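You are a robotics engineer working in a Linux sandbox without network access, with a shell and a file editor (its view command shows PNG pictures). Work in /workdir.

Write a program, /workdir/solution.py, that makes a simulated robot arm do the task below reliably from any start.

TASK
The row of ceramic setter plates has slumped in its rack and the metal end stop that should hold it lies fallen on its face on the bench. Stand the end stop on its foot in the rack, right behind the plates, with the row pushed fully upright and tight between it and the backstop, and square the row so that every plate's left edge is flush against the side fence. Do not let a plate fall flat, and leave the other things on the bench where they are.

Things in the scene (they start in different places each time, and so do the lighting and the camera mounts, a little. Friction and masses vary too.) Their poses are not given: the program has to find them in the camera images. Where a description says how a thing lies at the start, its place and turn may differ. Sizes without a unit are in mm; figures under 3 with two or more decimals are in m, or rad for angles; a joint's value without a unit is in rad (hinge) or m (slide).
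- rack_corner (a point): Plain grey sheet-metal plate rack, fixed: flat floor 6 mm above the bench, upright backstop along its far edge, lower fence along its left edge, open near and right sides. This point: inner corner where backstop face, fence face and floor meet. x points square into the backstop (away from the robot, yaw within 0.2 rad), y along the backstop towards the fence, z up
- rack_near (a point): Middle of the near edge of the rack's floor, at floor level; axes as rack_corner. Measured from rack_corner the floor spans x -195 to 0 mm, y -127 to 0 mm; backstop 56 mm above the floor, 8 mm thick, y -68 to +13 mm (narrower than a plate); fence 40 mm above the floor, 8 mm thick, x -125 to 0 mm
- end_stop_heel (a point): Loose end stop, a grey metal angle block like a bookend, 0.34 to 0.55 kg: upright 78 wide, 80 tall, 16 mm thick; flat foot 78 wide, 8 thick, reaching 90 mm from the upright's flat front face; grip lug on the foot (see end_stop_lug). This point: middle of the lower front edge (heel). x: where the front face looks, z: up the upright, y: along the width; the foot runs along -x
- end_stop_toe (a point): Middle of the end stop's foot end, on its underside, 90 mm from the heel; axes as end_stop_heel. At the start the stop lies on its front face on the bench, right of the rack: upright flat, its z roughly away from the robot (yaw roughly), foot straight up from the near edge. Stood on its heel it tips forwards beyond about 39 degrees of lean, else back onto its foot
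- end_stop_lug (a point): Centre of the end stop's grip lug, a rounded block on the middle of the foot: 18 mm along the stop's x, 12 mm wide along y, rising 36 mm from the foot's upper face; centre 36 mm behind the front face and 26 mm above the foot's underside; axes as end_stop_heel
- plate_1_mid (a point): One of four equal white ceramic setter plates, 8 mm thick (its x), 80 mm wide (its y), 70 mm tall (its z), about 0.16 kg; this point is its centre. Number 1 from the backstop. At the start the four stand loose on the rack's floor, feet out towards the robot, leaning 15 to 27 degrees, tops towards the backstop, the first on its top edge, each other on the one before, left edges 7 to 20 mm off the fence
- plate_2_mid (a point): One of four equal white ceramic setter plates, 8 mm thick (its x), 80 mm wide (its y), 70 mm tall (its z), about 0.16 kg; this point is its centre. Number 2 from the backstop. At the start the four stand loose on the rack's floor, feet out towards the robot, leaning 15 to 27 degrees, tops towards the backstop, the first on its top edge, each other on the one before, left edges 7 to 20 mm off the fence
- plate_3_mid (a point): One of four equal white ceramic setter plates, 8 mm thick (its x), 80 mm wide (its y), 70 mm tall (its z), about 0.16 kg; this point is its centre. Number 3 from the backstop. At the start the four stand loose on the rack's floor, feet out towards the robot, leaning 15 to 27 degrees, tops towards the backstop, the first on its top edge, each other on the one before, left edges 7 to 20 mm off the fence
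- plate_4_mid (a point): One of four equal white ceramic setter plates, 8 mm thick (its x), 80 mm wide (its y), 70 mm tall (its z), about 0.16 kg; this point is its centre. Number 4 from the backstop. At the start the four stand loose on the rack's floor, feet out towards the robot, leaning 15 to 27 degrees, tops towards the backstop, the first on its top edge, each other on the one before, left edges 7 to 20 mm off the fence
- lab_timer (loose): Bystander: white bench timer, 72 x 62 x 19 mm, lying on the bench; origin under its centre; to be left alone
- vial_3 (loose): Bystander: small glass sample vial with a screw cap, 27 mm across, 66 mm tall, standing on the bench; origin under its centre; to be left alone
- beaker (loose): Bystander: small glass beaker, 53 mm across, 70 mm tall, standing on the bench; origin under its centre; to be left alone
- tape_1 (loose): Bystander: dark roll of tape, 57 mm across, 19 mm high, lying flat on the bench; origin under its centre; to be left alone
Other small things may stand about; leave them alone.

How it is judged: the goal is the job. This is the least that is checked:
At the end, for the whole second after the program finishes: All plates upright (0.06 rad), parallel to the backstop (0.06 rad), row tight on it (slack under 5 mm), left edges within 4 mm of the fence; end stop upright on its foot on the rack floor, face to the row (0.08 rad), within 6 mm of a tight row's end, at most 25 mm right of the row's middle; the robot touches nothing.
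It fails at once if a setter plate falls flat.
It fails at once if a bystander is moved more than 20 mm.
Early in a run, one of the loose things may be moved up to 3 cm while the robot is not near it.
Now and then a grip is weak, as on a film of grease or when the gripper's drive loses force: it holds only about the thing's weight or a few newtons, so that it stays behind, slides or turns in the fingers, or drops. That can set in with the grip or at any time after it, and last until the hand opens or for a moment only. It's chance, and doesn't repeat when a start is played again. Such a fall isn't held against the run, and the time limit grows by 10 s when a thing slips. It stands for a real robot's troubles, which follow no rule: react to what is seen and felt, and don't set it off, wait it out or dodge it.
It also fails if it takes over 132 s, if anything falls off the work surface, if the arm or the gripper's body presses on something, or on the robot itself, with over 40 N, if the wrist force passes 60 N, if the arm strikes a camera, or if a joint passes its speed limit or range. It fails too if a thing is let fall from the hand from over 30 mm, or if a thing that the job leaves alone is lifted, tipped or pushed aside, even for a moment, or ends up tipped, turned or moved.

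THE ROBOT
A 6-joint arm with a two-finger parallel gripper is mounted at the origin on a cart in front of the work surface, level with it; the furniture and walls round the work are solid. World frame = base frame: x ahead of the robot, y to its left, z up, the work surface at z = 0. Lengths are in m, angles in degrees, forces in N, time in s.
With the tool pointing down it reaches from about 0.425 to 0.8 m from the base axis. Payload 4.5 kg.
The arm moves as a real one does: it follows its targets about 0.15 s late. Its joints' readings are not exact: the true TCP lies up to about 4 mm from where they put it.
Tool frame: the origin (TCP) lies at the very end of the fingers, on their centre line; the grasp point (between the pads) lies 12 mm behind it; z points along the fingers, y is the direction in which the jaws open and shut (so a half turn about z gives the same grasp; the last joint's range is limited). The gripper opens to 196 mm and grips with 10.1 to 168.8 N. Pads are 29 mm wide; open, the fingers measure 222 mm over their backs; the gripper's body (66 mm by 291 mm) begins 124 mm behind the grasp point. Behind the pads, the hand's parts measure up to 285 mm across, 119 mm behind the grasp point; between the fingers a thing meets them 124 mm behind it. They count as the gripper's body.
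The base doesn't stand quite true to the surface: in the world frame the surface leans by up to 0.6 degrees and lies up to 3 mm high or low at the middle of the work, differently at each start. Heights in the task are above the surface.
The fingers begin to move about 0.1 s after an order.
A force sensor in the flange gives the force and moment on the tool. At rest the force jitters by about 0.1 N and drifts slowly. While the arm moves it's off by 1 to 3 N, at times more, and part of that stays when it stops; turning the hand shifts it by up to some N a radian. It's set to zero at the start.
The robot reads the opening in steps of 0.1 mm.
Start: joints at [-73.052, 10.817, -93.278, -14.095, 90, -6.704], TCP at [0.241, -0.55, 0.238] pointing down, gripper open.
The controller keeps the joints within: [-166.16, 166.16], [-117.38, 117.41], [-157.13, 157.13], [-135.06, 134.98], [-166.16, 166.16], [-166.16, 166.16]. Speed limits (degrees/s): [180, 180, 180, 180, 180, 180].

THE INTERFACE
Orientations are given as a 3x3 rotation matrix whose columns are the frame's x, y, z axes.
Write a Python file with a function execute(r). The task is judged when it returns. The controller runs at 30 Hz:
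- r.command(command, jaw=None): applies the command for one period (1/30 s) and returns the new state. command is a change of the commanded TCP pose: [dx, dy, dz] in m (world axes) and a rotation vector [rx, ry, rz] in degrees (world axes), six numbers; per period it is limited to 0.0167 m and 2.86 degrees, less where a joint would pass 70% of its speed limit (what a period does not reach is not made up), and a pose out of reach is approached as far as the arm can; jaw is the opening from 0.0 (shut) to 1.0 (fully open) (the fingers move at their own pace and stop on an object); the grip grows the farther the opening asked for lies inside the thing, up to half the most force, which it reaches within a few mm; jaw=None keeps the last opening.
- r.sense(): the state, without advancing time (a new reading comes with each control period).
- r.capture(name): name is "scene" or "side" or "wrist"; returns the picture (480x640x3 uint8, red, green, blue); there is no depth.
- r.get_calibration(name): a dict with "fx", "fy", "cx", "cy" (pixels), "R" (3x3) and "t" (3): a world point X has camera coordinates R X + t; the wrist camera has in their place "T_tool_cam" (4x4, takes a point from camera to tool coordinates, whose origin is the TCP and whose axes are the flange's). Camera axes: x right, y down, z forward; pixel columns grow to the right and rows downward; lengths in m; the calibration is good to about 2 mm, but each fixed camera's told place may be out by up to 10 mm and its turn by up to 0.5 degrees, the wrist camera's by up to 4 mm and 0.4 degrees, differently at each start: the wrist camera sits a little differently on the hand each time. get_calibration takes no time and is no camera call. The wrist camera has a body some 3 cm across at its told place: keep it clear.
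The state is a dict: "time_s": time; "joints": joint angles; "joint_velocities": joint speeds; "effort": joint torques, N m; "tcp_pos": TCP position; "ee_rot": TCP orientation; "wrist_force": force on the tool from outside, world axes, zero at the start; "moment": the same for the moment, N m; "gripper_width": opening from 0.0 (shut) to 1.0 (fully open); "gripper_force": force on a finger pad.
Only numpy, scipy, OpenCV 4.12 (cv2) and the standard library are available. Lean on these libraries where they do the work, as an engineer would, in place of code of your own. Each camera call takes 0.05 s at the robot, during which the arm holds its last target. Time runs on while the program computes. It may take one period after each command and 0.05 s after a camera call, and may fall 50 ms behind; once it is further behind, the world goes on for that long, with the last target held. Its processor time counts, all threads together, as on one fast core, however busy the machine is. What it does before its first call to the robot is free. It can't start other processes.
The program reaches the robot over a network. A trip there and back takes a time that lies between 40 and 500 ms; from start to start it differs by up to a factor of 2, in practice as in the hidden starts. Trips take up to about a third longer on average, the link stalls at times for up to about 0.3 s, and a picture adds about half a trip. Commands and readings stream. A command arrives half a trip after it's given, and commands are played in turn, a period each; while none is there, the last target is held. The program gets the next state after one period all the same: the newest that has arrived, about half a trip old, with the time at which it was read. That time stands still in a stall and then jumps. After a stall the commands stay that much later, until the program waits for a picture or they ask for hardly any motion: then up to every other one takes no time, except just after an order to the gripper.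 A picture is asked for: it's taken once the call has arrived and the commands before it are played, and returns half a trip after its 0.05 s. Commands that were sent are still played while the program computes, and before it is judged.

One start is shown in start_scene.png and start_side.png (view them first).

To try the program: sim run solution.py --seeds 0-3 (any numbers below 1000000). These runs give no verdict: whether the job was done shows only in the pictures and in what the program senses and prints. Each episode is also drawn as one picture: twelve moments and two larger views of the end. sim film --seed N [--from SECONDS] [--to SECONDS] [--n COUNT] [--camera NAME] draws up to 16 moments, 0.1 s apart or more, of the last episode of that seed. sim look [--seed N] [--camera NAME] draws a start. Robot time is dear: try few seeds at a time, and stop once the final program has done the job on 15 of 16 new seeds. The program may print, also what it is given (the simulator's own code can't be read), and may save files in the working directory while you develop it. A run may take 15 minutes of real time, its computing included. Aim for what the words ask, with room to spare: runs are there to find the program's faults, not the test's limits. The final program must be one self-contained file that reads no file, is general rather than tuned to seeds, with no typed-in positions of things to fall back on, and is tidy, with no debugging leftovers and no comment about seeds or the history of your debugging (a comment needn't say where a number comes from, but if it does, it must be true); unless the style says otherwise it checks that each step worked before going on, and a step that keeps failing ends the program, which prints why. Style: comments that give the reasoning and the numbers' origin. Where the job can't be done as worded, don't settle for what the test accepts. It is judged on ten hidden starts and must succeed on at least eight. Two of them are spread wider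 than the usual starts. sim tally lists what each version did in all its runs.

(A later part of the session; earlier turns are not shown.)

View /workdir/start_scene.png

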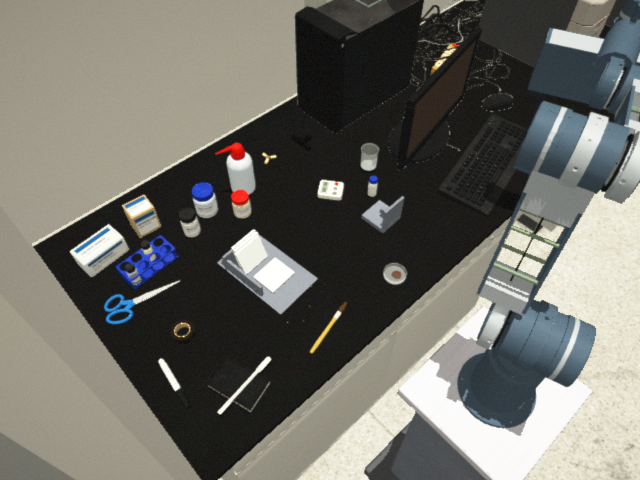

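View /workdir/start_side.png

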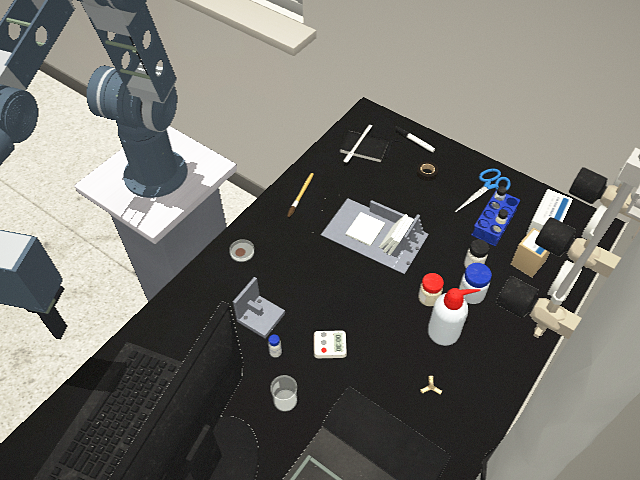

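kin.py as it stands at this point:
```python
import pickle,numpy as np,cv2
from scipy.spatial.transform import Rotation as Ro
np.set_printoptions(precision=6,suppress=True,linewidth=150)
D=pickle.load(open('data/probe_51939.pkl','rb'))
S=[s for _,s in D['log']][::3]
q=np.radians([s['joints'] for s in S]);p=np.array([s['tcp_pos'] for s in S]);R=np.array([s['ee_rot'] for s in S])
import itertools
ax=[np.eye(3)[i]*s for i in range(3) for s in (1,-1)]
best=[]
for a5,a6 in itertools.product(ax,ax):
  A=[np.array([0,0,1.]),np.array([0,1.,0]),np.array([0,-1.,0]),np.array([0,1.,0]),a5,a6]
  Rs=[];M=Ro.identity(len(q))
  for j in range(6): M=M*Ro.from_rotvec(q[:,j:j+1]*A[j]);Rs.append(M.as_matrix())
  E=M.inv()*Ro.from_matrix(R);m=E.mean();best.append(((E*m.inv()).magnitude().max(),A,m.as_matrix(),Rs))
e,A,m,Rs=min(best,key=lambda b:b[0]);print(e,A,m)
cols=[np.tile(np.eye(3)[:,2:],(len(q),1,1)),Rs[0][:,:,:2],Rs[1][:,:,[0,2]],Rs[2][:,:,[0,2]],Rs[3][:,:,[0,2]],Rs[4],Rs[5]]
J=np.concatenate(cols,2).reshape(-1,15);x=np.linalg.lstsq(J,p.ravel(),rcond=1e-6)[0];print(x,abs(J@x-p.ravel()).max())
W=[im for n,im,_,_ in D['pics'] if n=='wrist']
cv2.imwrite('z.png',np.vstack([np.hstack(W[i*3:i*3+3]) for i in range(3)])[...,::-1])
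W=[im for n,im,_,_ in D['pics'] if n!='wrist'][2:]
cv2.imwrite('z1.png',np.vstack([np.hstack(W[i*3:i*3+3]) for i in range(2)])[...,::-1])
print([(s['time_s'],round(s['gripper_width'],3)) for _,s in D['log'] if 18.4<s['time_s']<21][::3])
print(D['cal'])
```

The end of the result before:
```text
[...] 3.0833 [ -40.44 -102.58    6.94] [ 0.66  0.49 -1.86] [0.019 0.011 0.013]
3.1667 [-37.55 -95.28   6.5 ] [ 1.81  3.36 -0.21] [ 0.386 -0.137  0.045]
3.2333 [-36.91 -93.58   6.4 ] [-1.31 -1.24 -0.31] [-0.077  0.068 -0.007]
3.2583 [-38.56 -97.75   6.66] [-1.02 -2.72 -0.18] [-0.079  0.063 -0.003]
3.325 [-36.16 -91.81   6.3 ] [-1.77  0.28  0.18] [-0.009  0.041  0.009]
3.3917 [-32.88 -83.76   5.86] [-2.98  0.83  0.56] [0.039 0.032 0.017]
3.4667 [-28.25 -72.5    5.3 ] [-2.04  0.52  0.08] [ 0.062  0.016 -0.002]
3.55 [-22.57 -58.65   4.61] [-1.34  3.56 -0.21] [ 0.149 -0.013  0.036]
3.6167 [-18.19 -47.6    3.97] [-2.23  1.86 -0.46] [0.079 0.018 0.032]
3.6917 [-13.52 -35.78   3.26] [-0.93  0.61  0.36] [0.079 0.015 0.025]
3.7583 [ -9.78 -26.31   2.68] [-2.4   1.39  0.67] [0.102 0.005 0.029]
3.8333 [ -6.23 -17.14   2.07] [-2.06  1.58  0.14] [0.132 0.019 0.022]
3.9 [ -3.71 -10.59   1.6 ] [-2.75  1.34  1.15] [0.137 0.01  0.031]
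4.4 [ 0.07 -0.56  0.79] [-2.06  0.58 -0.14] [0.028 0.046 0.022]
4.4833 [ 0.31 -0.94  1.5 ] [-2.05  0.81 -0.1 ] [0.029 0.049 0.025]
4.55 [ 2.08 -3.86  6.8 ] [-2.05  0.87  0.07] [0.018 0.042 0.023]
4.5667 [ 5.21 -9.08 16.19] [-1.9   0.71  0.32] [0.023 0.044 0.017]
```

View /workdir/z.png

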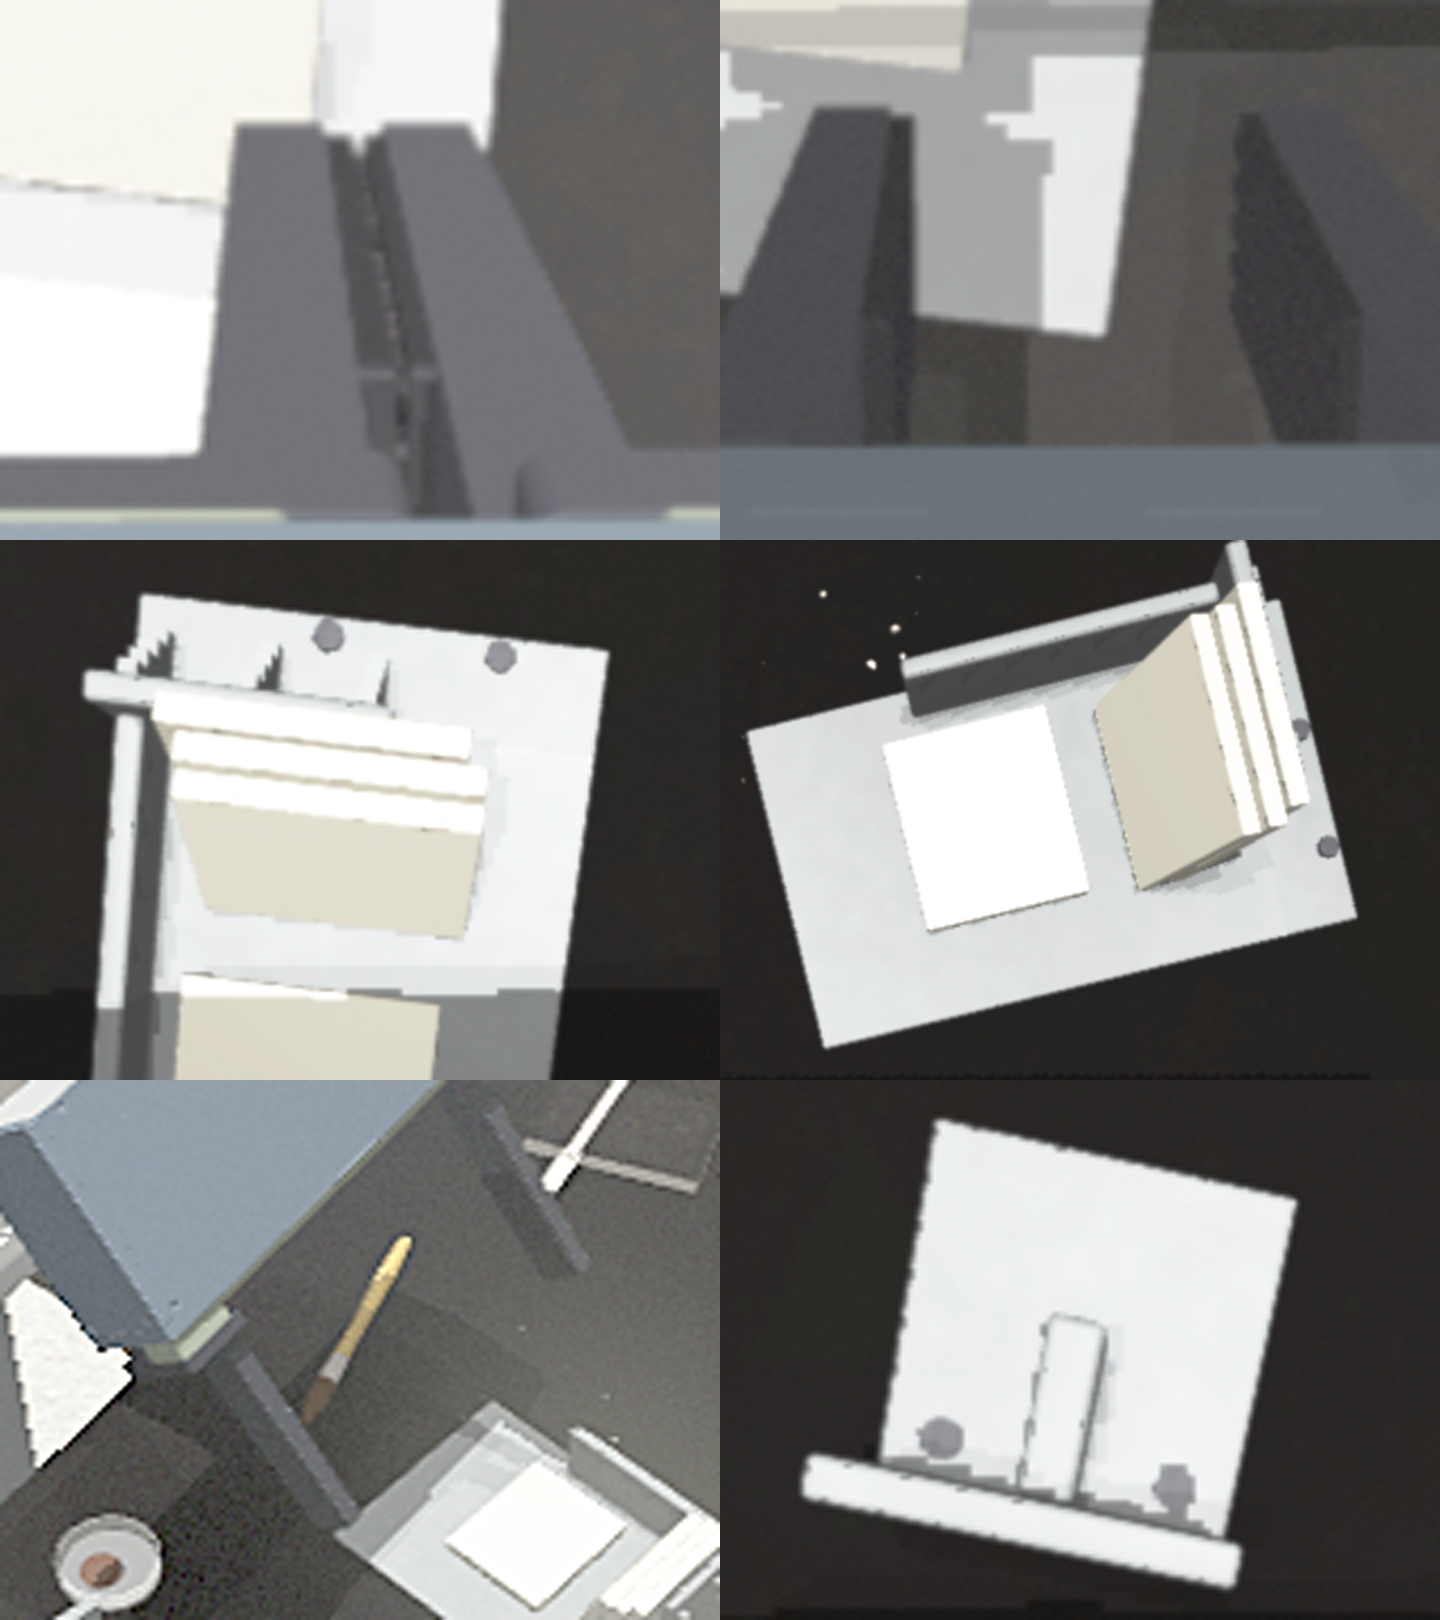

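```bash
cd /workdir; mkdir -p parts; cat > parts/1_geom.py <<'E'
import itertools

import cv2
import numpy as np
from scipy.optimize import least_squares
from scipy.spatial.transform import Rotation


class Failure(Exception):
    """A step cannot be done; the message says why."""


# ---------------------------------------------------------------------------
# Poses and box models
# ---------------------------------------------------------------------------

def shift(x=0.0, y=0.0, z=0.0):
    pose = np.eye(4)
    pose[:3, 3] = x, y, z
    return pose


def turn(axis, degrees):
    i, j = {"x": (1, 2), "y": (2, 0), "z": (0, 1)}[axis]
    c, s = np.cos(np.radians(degrees)), np.sin(np.radians(degrees))
    pose = np.eye(4)
    pose[i, i], pose[i, j], pose[j, i], pose[j, j] = c, -s, s, c
    return pose


def twist(six):
    """Pose from a shift and a rotation vector."""
    pose = shift(*six[:3])
    pose[:3, :3] = cv2.Rodrigues(np.radians(six[3:]))[0]
    return pose


inv = np.linalg.inv


def apply(pose, points):
    return np.asarray(points, float) @ pose[:3, :3].T + pose[:3, 3]


def difference(a, b):
    """Shift and rotation vector, in world axes, that take pose a to pose b."""
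    spin = Rotation.from_matrix(b[:3, :3] @ a[:3, :3].T).as_rotvec(degrees=True)
    return b[:3, 3] - a[:3, 3], spin


def distance(a, b):
    return tuple(np.linalg.norm(part) for part in difference(a, b))


def blend(a, b, share):
    step, spin = difference(a, b)
    pose = twist(np.r_[a[:3, 3] + share * step, share * spin])
    pose[:3, :3] = pose[:3, :3] @ a[:3, :3]
    return pose


def heading(pose):
    """Yaw of a thing, taken from its y axis, which stays level as it tips."""
    return np.degrees(np.arctan2(-pose[0, 1], pose[1, 1]))


class Shape:
    """A union of boxes (x0, x1, y0, y1, z0, z1) with points along its edges."""

    def __init__(self, *boxes, spacing=5.0):
        self.boxes = np.array(boxes, float).reshape(-1, 3, 2)
        points, directions = [], []
        for box, k in itertools.product(self.boxes, range(3)):
            along, u, v = np.roll(np.eye(3), -k, axis=0)
            count = max(1, round(np.ptp(box[k]) / spacing))
            steps = box[k, 0] + np.ptp(box[k]) * (np.arange(count) + 0.5) / count
            for a, b in itertools.product(box[(k + 1) % 3], box[(k + 2) % 3]):
                line = np.outer(steps, along) + a * u + b * v
                # A true edge has one or three solid quadrants round it; a seam
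                # between two flush boxes has two and cannot be seen.
                solid = sum(self.gap(line + i * u + j * v) <= 0
                            for i in (-0.2, 0.2) for j in (-0.2, 0.2))
                points.extend(line[solid % 2 == 1])
                directions.extend([along] * np.count_nonzero(solid % 2))
        self.points, self.directions = np.array(points), np.array(directions)
        self.corners = np.array([c for box in self.boxes for c in itertools.product(*box)])

    def gap(self, points):
        """Distance of each point from the shape, 0 inside."""
        points = points[:, None]
        outside = points - np.clip(points, self.boxes[..., 0], self.boxes[..., 1])
        return np.linalg.norm(outside, axis=2).min(axis=1)

    def hides(self, points, eye):
        """Whether the sight line from each point to the eye crosses the shape."""
        shrunk = self.boxes + [0.2, -0.2]  # so that an edge does not hide itself
        reach = (shrunk - points[:, None, :, None]) / (eye - points + 1e-9)[:, None, :, None]
        enter, leave = reach.min(axis=3).max(axis=2), reach.max(axis=3).min(axis=2)
        return ((enter < leave) & (leave > 0)).any(axis=1)


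# ---------------------------------------------------------------------------
# Arm kinematics
# ---------------------------------------------------------------------------

# Link lengths, from a least-squares fit to logged joint and TCP readings.
SHOULDER, SIDE_STEP, UPPER_ARM, FOREARM, WRIST, HAND = 264.41, 70.06, 373.94, 310.58, 224.48, 317.58
JOINT_RANGE = np.array([166.1, 117.3, 157.1, 134.9, 166.1, 166.1])
FLANGE_AXES = turn("x", 90) @ turn("z", 90)


def forward(q):
    return (turn("z", q[0]) @ shift(0, SIDE_STEP, SHOULDER) @ turn("y", q[1]) @ shift(z=UPPER_ARM)
            @ turn("y", -q[2]) @ shift(z=FOREARM) @ turn("y", q[3]) @ shift(z=WRIST)
            @ turn("z", q[4]) @ shift(y=-HAND) @ turn("y", -q[5]) @ FLANGE_AXES)


def joints_for(tool):
    """Joint angles on the branch that the arm starts in; NaN out of reach."""
    wrist = apply(tool, [0, 0, -HAND])
    with np.errstate(invalid="ignore"):
        q1 = np.arctan2(wrist[1], wrist[0]) - np.arcsin(SIDE_STEP / np.hypot(*wrist[:2]))
        into_plane = turn("z", -np.degrees(q1))
        axes, wrist = (into_plane @ tool)[:3, :3], apply(into_plane, wrist)
        q5 = np.arccos(np.clip(-axes[1, 2], -1, 1))
        q6 = np.arctan2(-axes[1, 0], -axes[1, 1])
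        last_link = np.arctan2(-axes[2, 2], axes[0, 2])
        out = wrist[0] - WRIST * np.sin(last_link)
        up = wrist[2] - WRIST * np.cos(last_link) - SHOULDER
        bend = np.arccos((out**2 + up**2 - UPPER_ARM**2 - FOREARM**2) / (2 * UPPER_ARM * FOREARM))
    q2 = np.arctan2(out, up) - np.arctan2(FOREARM * np.sin(bend), UPPER_ARM + FOREARM * np.cos(bend))
    return np.degrees([q1, q2, -bend, last_link - q2 - bend, q5, q6])


def hand_at(x, y, z, yaw=0.0, pitch=0.0):
    """Tool pose, fingers down, camera on the side that `yaw` points to.

    A positive pitch swings the fingertips towards that side."""
    return shift(x, y, z) @ turn("z", yaw) @ turn("y", -pitch) @ turn("x", 180)


E
cat > t1.py <<'E'
exec(open('parts/1_geom.py').read())
import pickle
np.set_printoptions(precision=2,suppress=True,linewidth=150)
D=pickle.load(open('data/probe_51939.pkl','rb'))
def T(s):
    t=shift(*1000*s['tcp_pos']);t[:3,:3]=s['ee_rot'];return t
print(max(abs(joints_for(T(s))-s['joints']).max() for _,s in D['log']),max(abs(forward(s['joints'])-T(s)).max() for _,s in D['log']))
c=D['cal']['wrist'];K=np.array([[c['fx'],0,c['cx']],[0,c['fy'],c['cy']],[0,0,1]]);M=c['T_tool_cam'].copy();M[:3,3]*=1000
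W=[(im,s) for n,im,s,_ in D['pics'] if n=='wrist']
def pl(i,u,z):
    C=T(W[i][1])@M;d=C[:3,:3]@inv(K)@np.r_[u,1];return C[:3,3]+d*(z-C[2,3])/d[2]
for i,us in ((4,[(202,286),(350,301),(375,63)]),(8,[(217,286),(344,300),(376,74),(233,57)]),(3,[(209,214),(347,229)]),(5,[(212,85),(247,225),(482,167)])):
    P=np.array([pl(i,u,6) for u in us]);print(P[:,:2].ravel(),np.linalg.norm(np.diff(P,axis=0),axis=1))
E
python3 t1.py
```

```text
1.4210854715202004e-13 4.547473508864641e-13
[463.94 171.95 450.2   32.67 683.15   6.81] [139.96 234.38]
[461.26 173.11 446.81  33.23 681.27   6.69 696.26 146.83] [140.63 235.96 140.94]
[463.82 173.05 448.52  32.7 ] [141.18]
[465.81 168.97 451.45  30.14 684.49   5.42] [139.58 234.36]
```

```bash
cd /workdir; cat > parts/2_vision.py <<'E'
# ---------------------------------------------------------------------------
# What things look like
# ---------------------------------------------------------------------------

# Sizes are the task's, except the rack's base plate: in the wrist pictures it
# measures 235 x 140, running on 40 behind the backstop's face and 13 past the fence's.
FLOOR_HEIGHT = 6.0
BACKSTOP, FENCE = (0, 8, -68, 13, 0, 56), (-125, 0, 0, 8, 0, 40)
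RACK = Shape((-195, 40, -127, 13, -FLOOR_HEIGHT, 0), BACKSTOP, FENCE, spacing=7.0)
UPRIGHT, FOOT, LUG = (-16, 0, -39, 39, 0, 80), (-90, -16, -39, 39, 0, 8), (-45, -27, -6, 6, 8, 44)
STOP = Shape(UPRIGHT, FOOT, LUG)
PLATE = Shape((0, 8, -40, 40, 0, 70))  # origin: middle of the lower edge nearest the robot
TIGHT_ROW = Shape((-32, 0, -80, 0, 0, 70))
SLUMPED_ROW = Shape((-40, 8, -100, -7, 0, 70), (-70, -40, -100, -7, 0, 35))  # rough envelope
ON_FACE = turn("y", 90)  # also turns a standing plate into one that lies flat

# The gripper's body fills the wrist picture from about row 315 down.
WRIST_ROWS = 306


def fingers(opening, margin=0.0):
    """The two fingers in the tool frame: 13 thick and 136 long by the task's figures."""
    half, inner, outer = 15 + margin, opening / 2 - margin, opening / 2 + 13 + margin
    return Shape((-half, half, inner, outer, -136, margin),
                 (-half, half, -outer, -inner, -136, margin), spacing=12.0)


# ---------------------------------------------------------------------------
# Vision: box models are matched to the edges in the pictures
# ---------------------------------------------------------------------------

class View:
    """One picture with its camera. `joints` is set for wrist pictures only."""

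    def __init__(self, picture, lens, pose, joints=None, blockers=()):
        self.picture = picture.astype(np.float32)
        self.smooth = cv2.GaussianBlur(self.picture, (0, 0), 0.6)
        self.lens = np.array([[lens["fx"], 0, lens["cx"]], [0, lens["fy"], lens["cy"]], [0, 0, 1]])
        self.pose, self.joints, self.blockers = pose, joints, list(blockers)
        self.rows = len(picture) if joints is None else WRIST_ROWS

    def project(self, points, camera=None):
        rays = apply(inv(self.pose if camera is None else camera), points) @ self.lens.T
        return rays[..., :2] / rays[..., 2:]

    def colours(self, pixels, image=None):
        """Interpolated colours at a 2-D array of pixels."""
        return cv2.remap(self.smooth if image is None else image, pixels.astype(np.float32),
                         None, cv2.INTER_LINEAR, borderMode=cv2.BORDER_REPLICATE)

    def sees(self, points, blockers=()):
        u, v = self.project(points).T
        seen = (u > 4) & (u < self.picture.shape[1] - 5) & (v > 4) & (v < self.rows - 5)
        for shape, pose in [*blockers, *self.blockers]:
            local = inv(pose)
            seen[seen] = ~shape.hides(apply(local, points[seen]), apply(local, self.pose[:3, 3]))
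        return seen

    def outline(self, shape, pose, blockers=()):
        """Visible edge points of a shape (own frame), their pixels and their normals."""
        seen = self.sees(apply(pose, shape.points), [(shape, pose), *blockers])
        points = shape.points[seen]
        pixels = self.project(apply(pose, points))
        along = self.project(apply(pose, points + shape.directions[seen])) - pixels
        length = np.linalg.norm(along, axis=1)
        keep = length > 0.3 * length.max(initial=0)  # an edge seen end-on has no direction
        normals = along[keep, ::-1] * [1, -1] / length[keep, None]
        return points[keep], pixels[keep], normals

    def match(self, shape, pose, reach, blockers=()):
        """Pairs model edge points with picture edges at most `reach` pixels away.

        Returns model points, pixels found, normals, and how many points were in view."""
        points, pixels, normals = self.outline(shape, pose, blockers)
        if not len(points):
            return points, pixels, normals, 0
        steps = np.arange(-reach - 1, reach + 1.01, 0.5)
        profile = self.colours(pixels[:, None] + steps[:, None] * normals[:, None])
        slope = np.linalg.norm(profile[:, 2:] - profile[:, :-2], axis=2)
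        left, mid, right, steps = slope[:, :-2], slope[:, 1:-1], slope[:, 2:], steps[2:-2]
        # Slopes under 6 levels a pixel are noise and texture. The square root
        # keeps a strong edge next door from outbidding a faint one in the right place.
        merit = ((mid >= left) & (mid > right) & (mid > 6)) * np.sqrt(mid) * np.exp(-(steps / reach)**2)
        best = np.arange(len(points)), merit.argmax(axis=1)
        vertex = 0.25 * (right - left)[best] / np.maximum((2 * mid - left - right)[best], 1e-6)
        found = pixels + (steps[best[1]] + vertex)[:, None] * normals
        ok = merit[best] > 0
        return points[ok], found[ok], normals[ok], len(points)

    def edge_maps(self, spread):
        """For 12 directions: how clearly an edge runs that way within `spread` pixels."""
        grey = np.log(self.smooth.mean(axis=2) + 40)  # a step counts alike in light and shade
        size, angle = cv2.cartToPolar(cv2.Scharr(grey, -1, 1, 0, scale=1 / 32),
                                      cv2.Scharr(grey, -1, 0, 1, scale=1 / 32))
        size = np.clip((size - 0.015) / 0.05, 0, 1)
        kernel = cv2.getStructuringElement(cv2.MORPH_ELLIPSE, (2 * spread + 1,) * 2)
        maps = [size * np.maximum(8 * np.cos(angle - k * np.pi / 12)**2 - 7, 0) for k in range(12)]
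        maps = np.array([cv2.blur(cv2.dilate(m, kernel), (3, 3)) for m in maps])
        maps[:, self.rows - 1:] = maps[:, 0] = maps[:, :, [0, -1]] = 0
        return maps


def search(views, shape, poses, span, step, blockers=(), keep=4):
    """Slides each pose over a level grid; returns the best few as (score, pose).

    The score is the share of the shape's visible edges that the pictures show."""
    grid = np.array([(x, y, 0) for x in np.arange(-span[0], span[0] + 0.1, step)
                     for y in np.arange(-span[1], span[1] + 0.1, step)], np.float32)
    scores = np.zeros((len(poses), len(grid)))
    for view in views:
        pixel = np.linalg.norm(view.pose[:3, 3] - poses[0][:3, 3]) / view.lens[0, 0]
        maps = view.edge_maps(int(0.6 * step / pixel))
        camera = view.lens @ inv(view.pose)[:3]
        slides = (camera[:, :3] @ grid.T).astype(np.float32)
        for score, pose in zip(scores, poses):
            points, _, normals = (part[::2] for part in view.outline(shape, pose, blockers))
            if len(points) < 10:
                continue
            ways = np.rint(np.arctan2(normals[:, 1], normals[:, 0]) * 12 / np.pi).astype(int) % 12
            rays = apply(camera, apply(pose, points)).T.astype(np.float32)[..., None] + slides[:, None]
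            u = np.clip(rays[0] / rays[2] + 0.5, 0, maps.shape[2] - 1).astype(np.int32)
            v = np.clip(rays[1] / rays[2] + 0.5, 0, maps.shape[1] - 1).astype(np.int32)
            score += maps[ways[:, None], v, u].mean(axis=0) / len(views)
    order = np.argsort(-scores.max(axis=1))[:keep]
    return [(scores[i].max(), shift(*grid[scores[i].argmax()]) @ poses[i]) for i in order]


def fit(views, shape, model, sigmas, reaches, blockers=()):
    """Adjusts parameters until the shape's edges lie on the pictures' edges.

    model(x) gives the shape's pose and the views' camera poses; `sigmas` says how
    far from 0 each parameter is expected. Returns x and the share of the visible
    edge points that then have a picture edge within about a pixel."""
    sigmas = np.asarray(sigmas, float)

    def pair(x, reach):
        pose, cameras = model(x * sigmas)
        for view, camera in zip(views, cameras):
            view.pose = camera
        return [view.match(shape, pose, reach, blockers) for view in views]

    def residuals(x, matches, scale):
        pose, cameras = model(x * sigmas)
        errors = np.concatenate([((view.project(apply(pose, points), camera) - found) * normals).sum(axis=1)
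                                 for view, camera, (points, found, normals, _) in zip(views, cameras, matches)])
        # Cauchy loss on the edges only: shadows give false matches, the priors never do.
        return np.r_[np.sign(errors) * scale * np.sqrt(np.log1p((errors / scale)**2)), x]

    x = np.zeros(len(sigmas))
    for reach in reaches:
        x = least_squares(residuals, x, args=(pair(x, reach), reach / 4), ftol=1e-3, max_nfev=8).x
    matches = pair(x, 1.0)
    return x * sigmas, sum(len(m[0]) for m in matches) / max(sum(m[3] for m in matches), 30)


def refine(views, shape, pose, sigmas, reaches=(5, 3, 2), blockers=()):
    """Fits a pose; `sigmas` are for shifts along and turns about the world axes."""
    centre = shift(*apply(pose, shape.points.mean(axis=0)))
    about_centre, cameras = inv(centre) @ pose, [view.pose for view in views]

    def model(x):
        return centre @ twist(x) @ about_centre, cameras

    x, quality = fit(views, shape, model, sigmas, reaches, blockers)
    return model(x)[0], quality


def locate(views, shape, poses, span, step, sigmas, blockers=(), reaches=(5, 3, 2)):
    """Searches, refines the best few finds and returns the best as (pose, quality)."""
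    return max((refine(views, shape, pose, sigmas, reaches, blockers)
                for _, pose in search(views, shape, poses, span, step, blockers)), key=lambda f: f[1])


E
cat > dbg.py <<'E'
def draw(view,items,scale=3,size=(240,200),centre=None):
    px=np.vstack([view.project(apply(p,s.points)) for s,p in items])
    c=px.mean(0) if centre is None else view.project(np.array([centre]))[0]
    o=c-np.array(size)/2
    M=np.array([[scale,0,-o[0]*scale],[0,scale,-o[1]*scale]])
    im=cv2.warpAffine(view.picture,M,(int(size[0]*scale),int(size[1]*scale)),flags=cv2.INTER_CUBIC).clip(0,255).astype(np.uint8)[...,::-1].copy()
    for k,(s,p) in enumerate(items):
        for u in view.outline(s,p,[i for j,i in enumerate(items) if j!=k])[1]:
            cv2.circle(im,tuple(np.rint((u-o)*scale).astype(int).tolist()),1,[(0,0,255),(0,200,0),(255,0,0)][k%3],-1)
    return im
def sheet(ims,n,f='z.png'):
    ims=list(ims)+[ims[0]*0]*(-len(ims)%n)
    cv2.imwrite(f,np.vstack([np.hstack(ims[i:i+n]) for i in range(0,len(ims),n)]))
def six(p): return np.r_[p[:3,3],Rotation.from_matrix(p[:3,:3]).as_euler('ZXY',degrees=True)]
np.set_printoptions(precision=2,suppress=True,linewidth=170)
E
cat > t2.py <<'E'
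for f in ('parts/1_geom.py','parts/2_vision.py','dbg.py'): exec(open(f).read())
import pickle,time
cv2.setNumThreads(1)
D=pickle.load(open('data/probe_51939.pkl','rb'))
M=D['cal']['wrist']['T_tool_cam'].copy();M[:3,3]*=1000
def fixed(n,im):
    c=D['cal'][n];T=shift(*1000*c['t']);T[:3,:3]=c['R'];return View(im,c,inv(T))
sc,si=fixed('scene',D['pics'][0][1]),fixed('side',D['pics'][1][1])
t=time.time()
rack,q=locate([sc],RACK,[shift(650,130,6)@turn('z',y) for y in range(-18,19,3)],(130,200),5,[10,10,2,.3,.3,3],reaches=(3,2));print(six(rack),q,time.time()-t)
t=time.time()
P=[shift(420,-200,0)@turn('z',y)@ON_FACE for y in range(-72,73,6)]
print([(round(s,2),six(p)) for s,p in search([sc],STOP,P,(150,180),4)])
stop,q=locate([sc],STOP,P,(150,180),4,[10,10,2,.3,.3,5],reaches=(3,2));print(six(stop),q,time.time()-t)
W=[View(im,D['cal']['wrist'],forward(s['joints'])@M,s['joints'],[(fingers(196*s['gripper_width'],5),forward(s['joints']))]) for n,im,s,_ in D['pics'] if n=='wrist']
for idx in ([3,4,5,6,8,9,10],[4,5],[5,8],[4,5,8],[5,8,9],[4,5,9]):
  for sj in (1e-3,.15):
    V=[W[i] for i in idx];t=time.time()
    def model(x): return rack@twist(x[:6]),[forward(v.joints+x[12:])@M@twist(x[6:12]) for v in V]
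    x,q=fit(V,RACK,model,[20,20,3,.4,.4,2,2.5,2.5,2.5,.25,.25,.25]+[sj]*6,(14,8,4,2,2),[(SLUMPED_ROW,rack)])
    R=model(x)[0]
    e=np.concatenate([((v.project(apply(R,m[0]))-m[1])*m[2]).sum(1) for v in V for m in [v.match(RACK,R,2,[(SLUMPED_ROW,rack)])]])
    tgt=forward(joints_for(R@hand_at(-30,-40,20))-x[12:])
    print(idx,six(R),x[6:],'%.2f %.2f %.2fs'%(q,np.median(abs(e)),time.time()-t),tgt[:3,3])
    if len(idx)>4 and sj>.1:
        ims=[draw(v,[(RACK,R)],2.2,(290,270)) for v in V[1:5]]
        for v in W: v.pose=forward(v.joints+x[12:])@M@twist(x[6:12])
        for ii in ([0],[1],[2],[0,1,2]):
            t=time.time();s2,q=locate([W[i] for i in ii],STOP,[stop@turn('x',a) for a in range(-12,13,4)],(40,40),4,[10,10,1,.4,.4,5]);print(ii,six(s2),q,time.time()-t)
        ims+=[draw(v,[(STOP,s2)],4.4,(145,135)) for v in W[1:3]]
        sheet(ims,3)
E
OMP_NUM_THREADS=1 python3 t2.py
```

View /workdir/z.png

```text
[649.37 143.02   4.94  -6.57   0.19  -0.01] 0.9122807017543859 0.2200329303741455
[(np.float64(0.64), array([ 390., -156.,    0.,  -12.,    0.,   90.])), (np.float64(0.54), array([ 390., -160.,    0.,   -6.,    0.,   90.])), (np.float64(0.49), array([ 390., -152.,    0.,  -18.,    0.,   90.])), (np.float64(0.37), array([ 390., -152.,    0.,  -24.,    0.,   90.]))]
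[ 391.07 -152.89   -0.55  -13.22    0.04   89.96] 0.8214285714285714 0.3837318420410156
[3, 4, 5, 6, 8, 9, 10] [659.96 137.27   8.94  -6.47   0.23   0.1 ] [ 0.94 -0.33 -0.2   0.38 -0.11  0.2   0.    0.   -0.    0.    0.    0.  ] 0.87 0.30 0.29s [625.67 100.82  28.83]
[3, 4, 5, 6, 8, 9, 10] [658.84 138.08   7.85  -6.46   0.31   0.15] [-0.21 -0.68 -0.24  0.3   0.03  0.15  0.    0.08 -0.08 -0.03  0.06  0.05] 0.86 0.28 0.29s [625.56 101.26  29.11]
[0] [ 402.15 -162.34   -0.87  -11.88    0.18   89.92] 0.9154929577464789 0.09941983222961426
[1] [ 401.96 -162.47   -0.55  -12.03    0.02   90.04] 0.983739837398374 0.08747124671936035
[2] [ 401.72 -163.04   -0.54  -12.02    0.03   90.05] 0.8341013824884793 0.08761811256408691
[0, 1, 2] [ 402.03 -162.78   -0.16  -11.94    0.04   90.03] 0.8983402489626556 0.17986845970153809
[4, 5] [659.68 137.16   7.31  -6.21   0.39   0.09] [-0.13 -1.33  1.71  0.14  0.13 -0.02  0.    0.   -0.    0.    0.   -0.  ] 0.89 0.28 0.11s [625.54 100.5   27.08]
[4, 5] [658.03 138.12   6.56  -6.19   0.49   0.19] [-0.48 -1.16  1.2   0.13  0.13 -0.02  0.    0.05 -0.06  0.08  0.07 -0.02] 0.90 0.28 0.12s [625.15 101.07  27.57]
[5, 8] [658.96 138.66   6.98  -6.2    0.16   0.22] [-0.53 -2.05  1.14  0.2   0.   -0.01  0.    0.   -0.    0.   -0.   -0.  ] 0.94 0.26 0.10s [624.88 102.07  26.98]
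[5, 8] [658.58 138.25   6.71  -6.2    0.12   0.24] [-0.53 -1.9   0.97  0.2   0.01 -0.01  0.    0.01 -0.02 -0.01 -0.05 -0.01] 0.94 0.25 0.10s [624.71 101.92  27.01]
[4, 5, 8] [659.43 137.69  11.14  -6.2    0.25   0.28] [-0.25 -1.01 -2.47  0.24  0.08 -0.04  0.    0.   -0.   -0.    0.   -0.  ] 0.90 0.27 0.16s [625.37 101.07  31.11]
[4, 5, 8] [657.46 138.25   9.72  -6.17   0.25   0.28] [-0.44 -0.74 -3.14  0.24  0.07 -0.06  0.    0.11 -0.12 -0.03  0.01 -0.03] 0.90 0.26 0.15s [624.85 101.6   31.65]
[5, 8, 9] [659.39 138.31   7.24  -6.38   0.19   0.31] [ 0.07 -2.25  0.76  0.18 -0.09  0.16  0.    0.    0.   -0.   -0.    0.  ] 0.95 0.26 0.13s [625.23 101.81  27.27]
[5, 8, 9] [659.58 138.18   7.1   -6.38   0.18   0.3 ] [-0.03 -2.21  0.88  0.19 -0.07  0.13  0.    0.02  0.   -0.03 -0.01  0.05] 0.95 0.25 0.13s [625.31 101.7   27.18]
[4, 5, 9] [660.2  136.89   8.83  -6.49   0.35   0.37] [ 0.42 -1.75 -0.19  0.13 -0.02  0.27  0.    0.   -0.    0.    0.    0.  ] 0.91 0.27 0.15s [625.99 100.4   28.78]
[4, 5, 9] [659.21 138.12   8.08  -6.48   0.37   0.32] [ 0.07 -1.45 -0.29  0.16  0.    0.18  0.    0.07 -0.05  0.01  0.11  0.07] 0.91 0.26 0.15s [625.82 101.    29.16]
```

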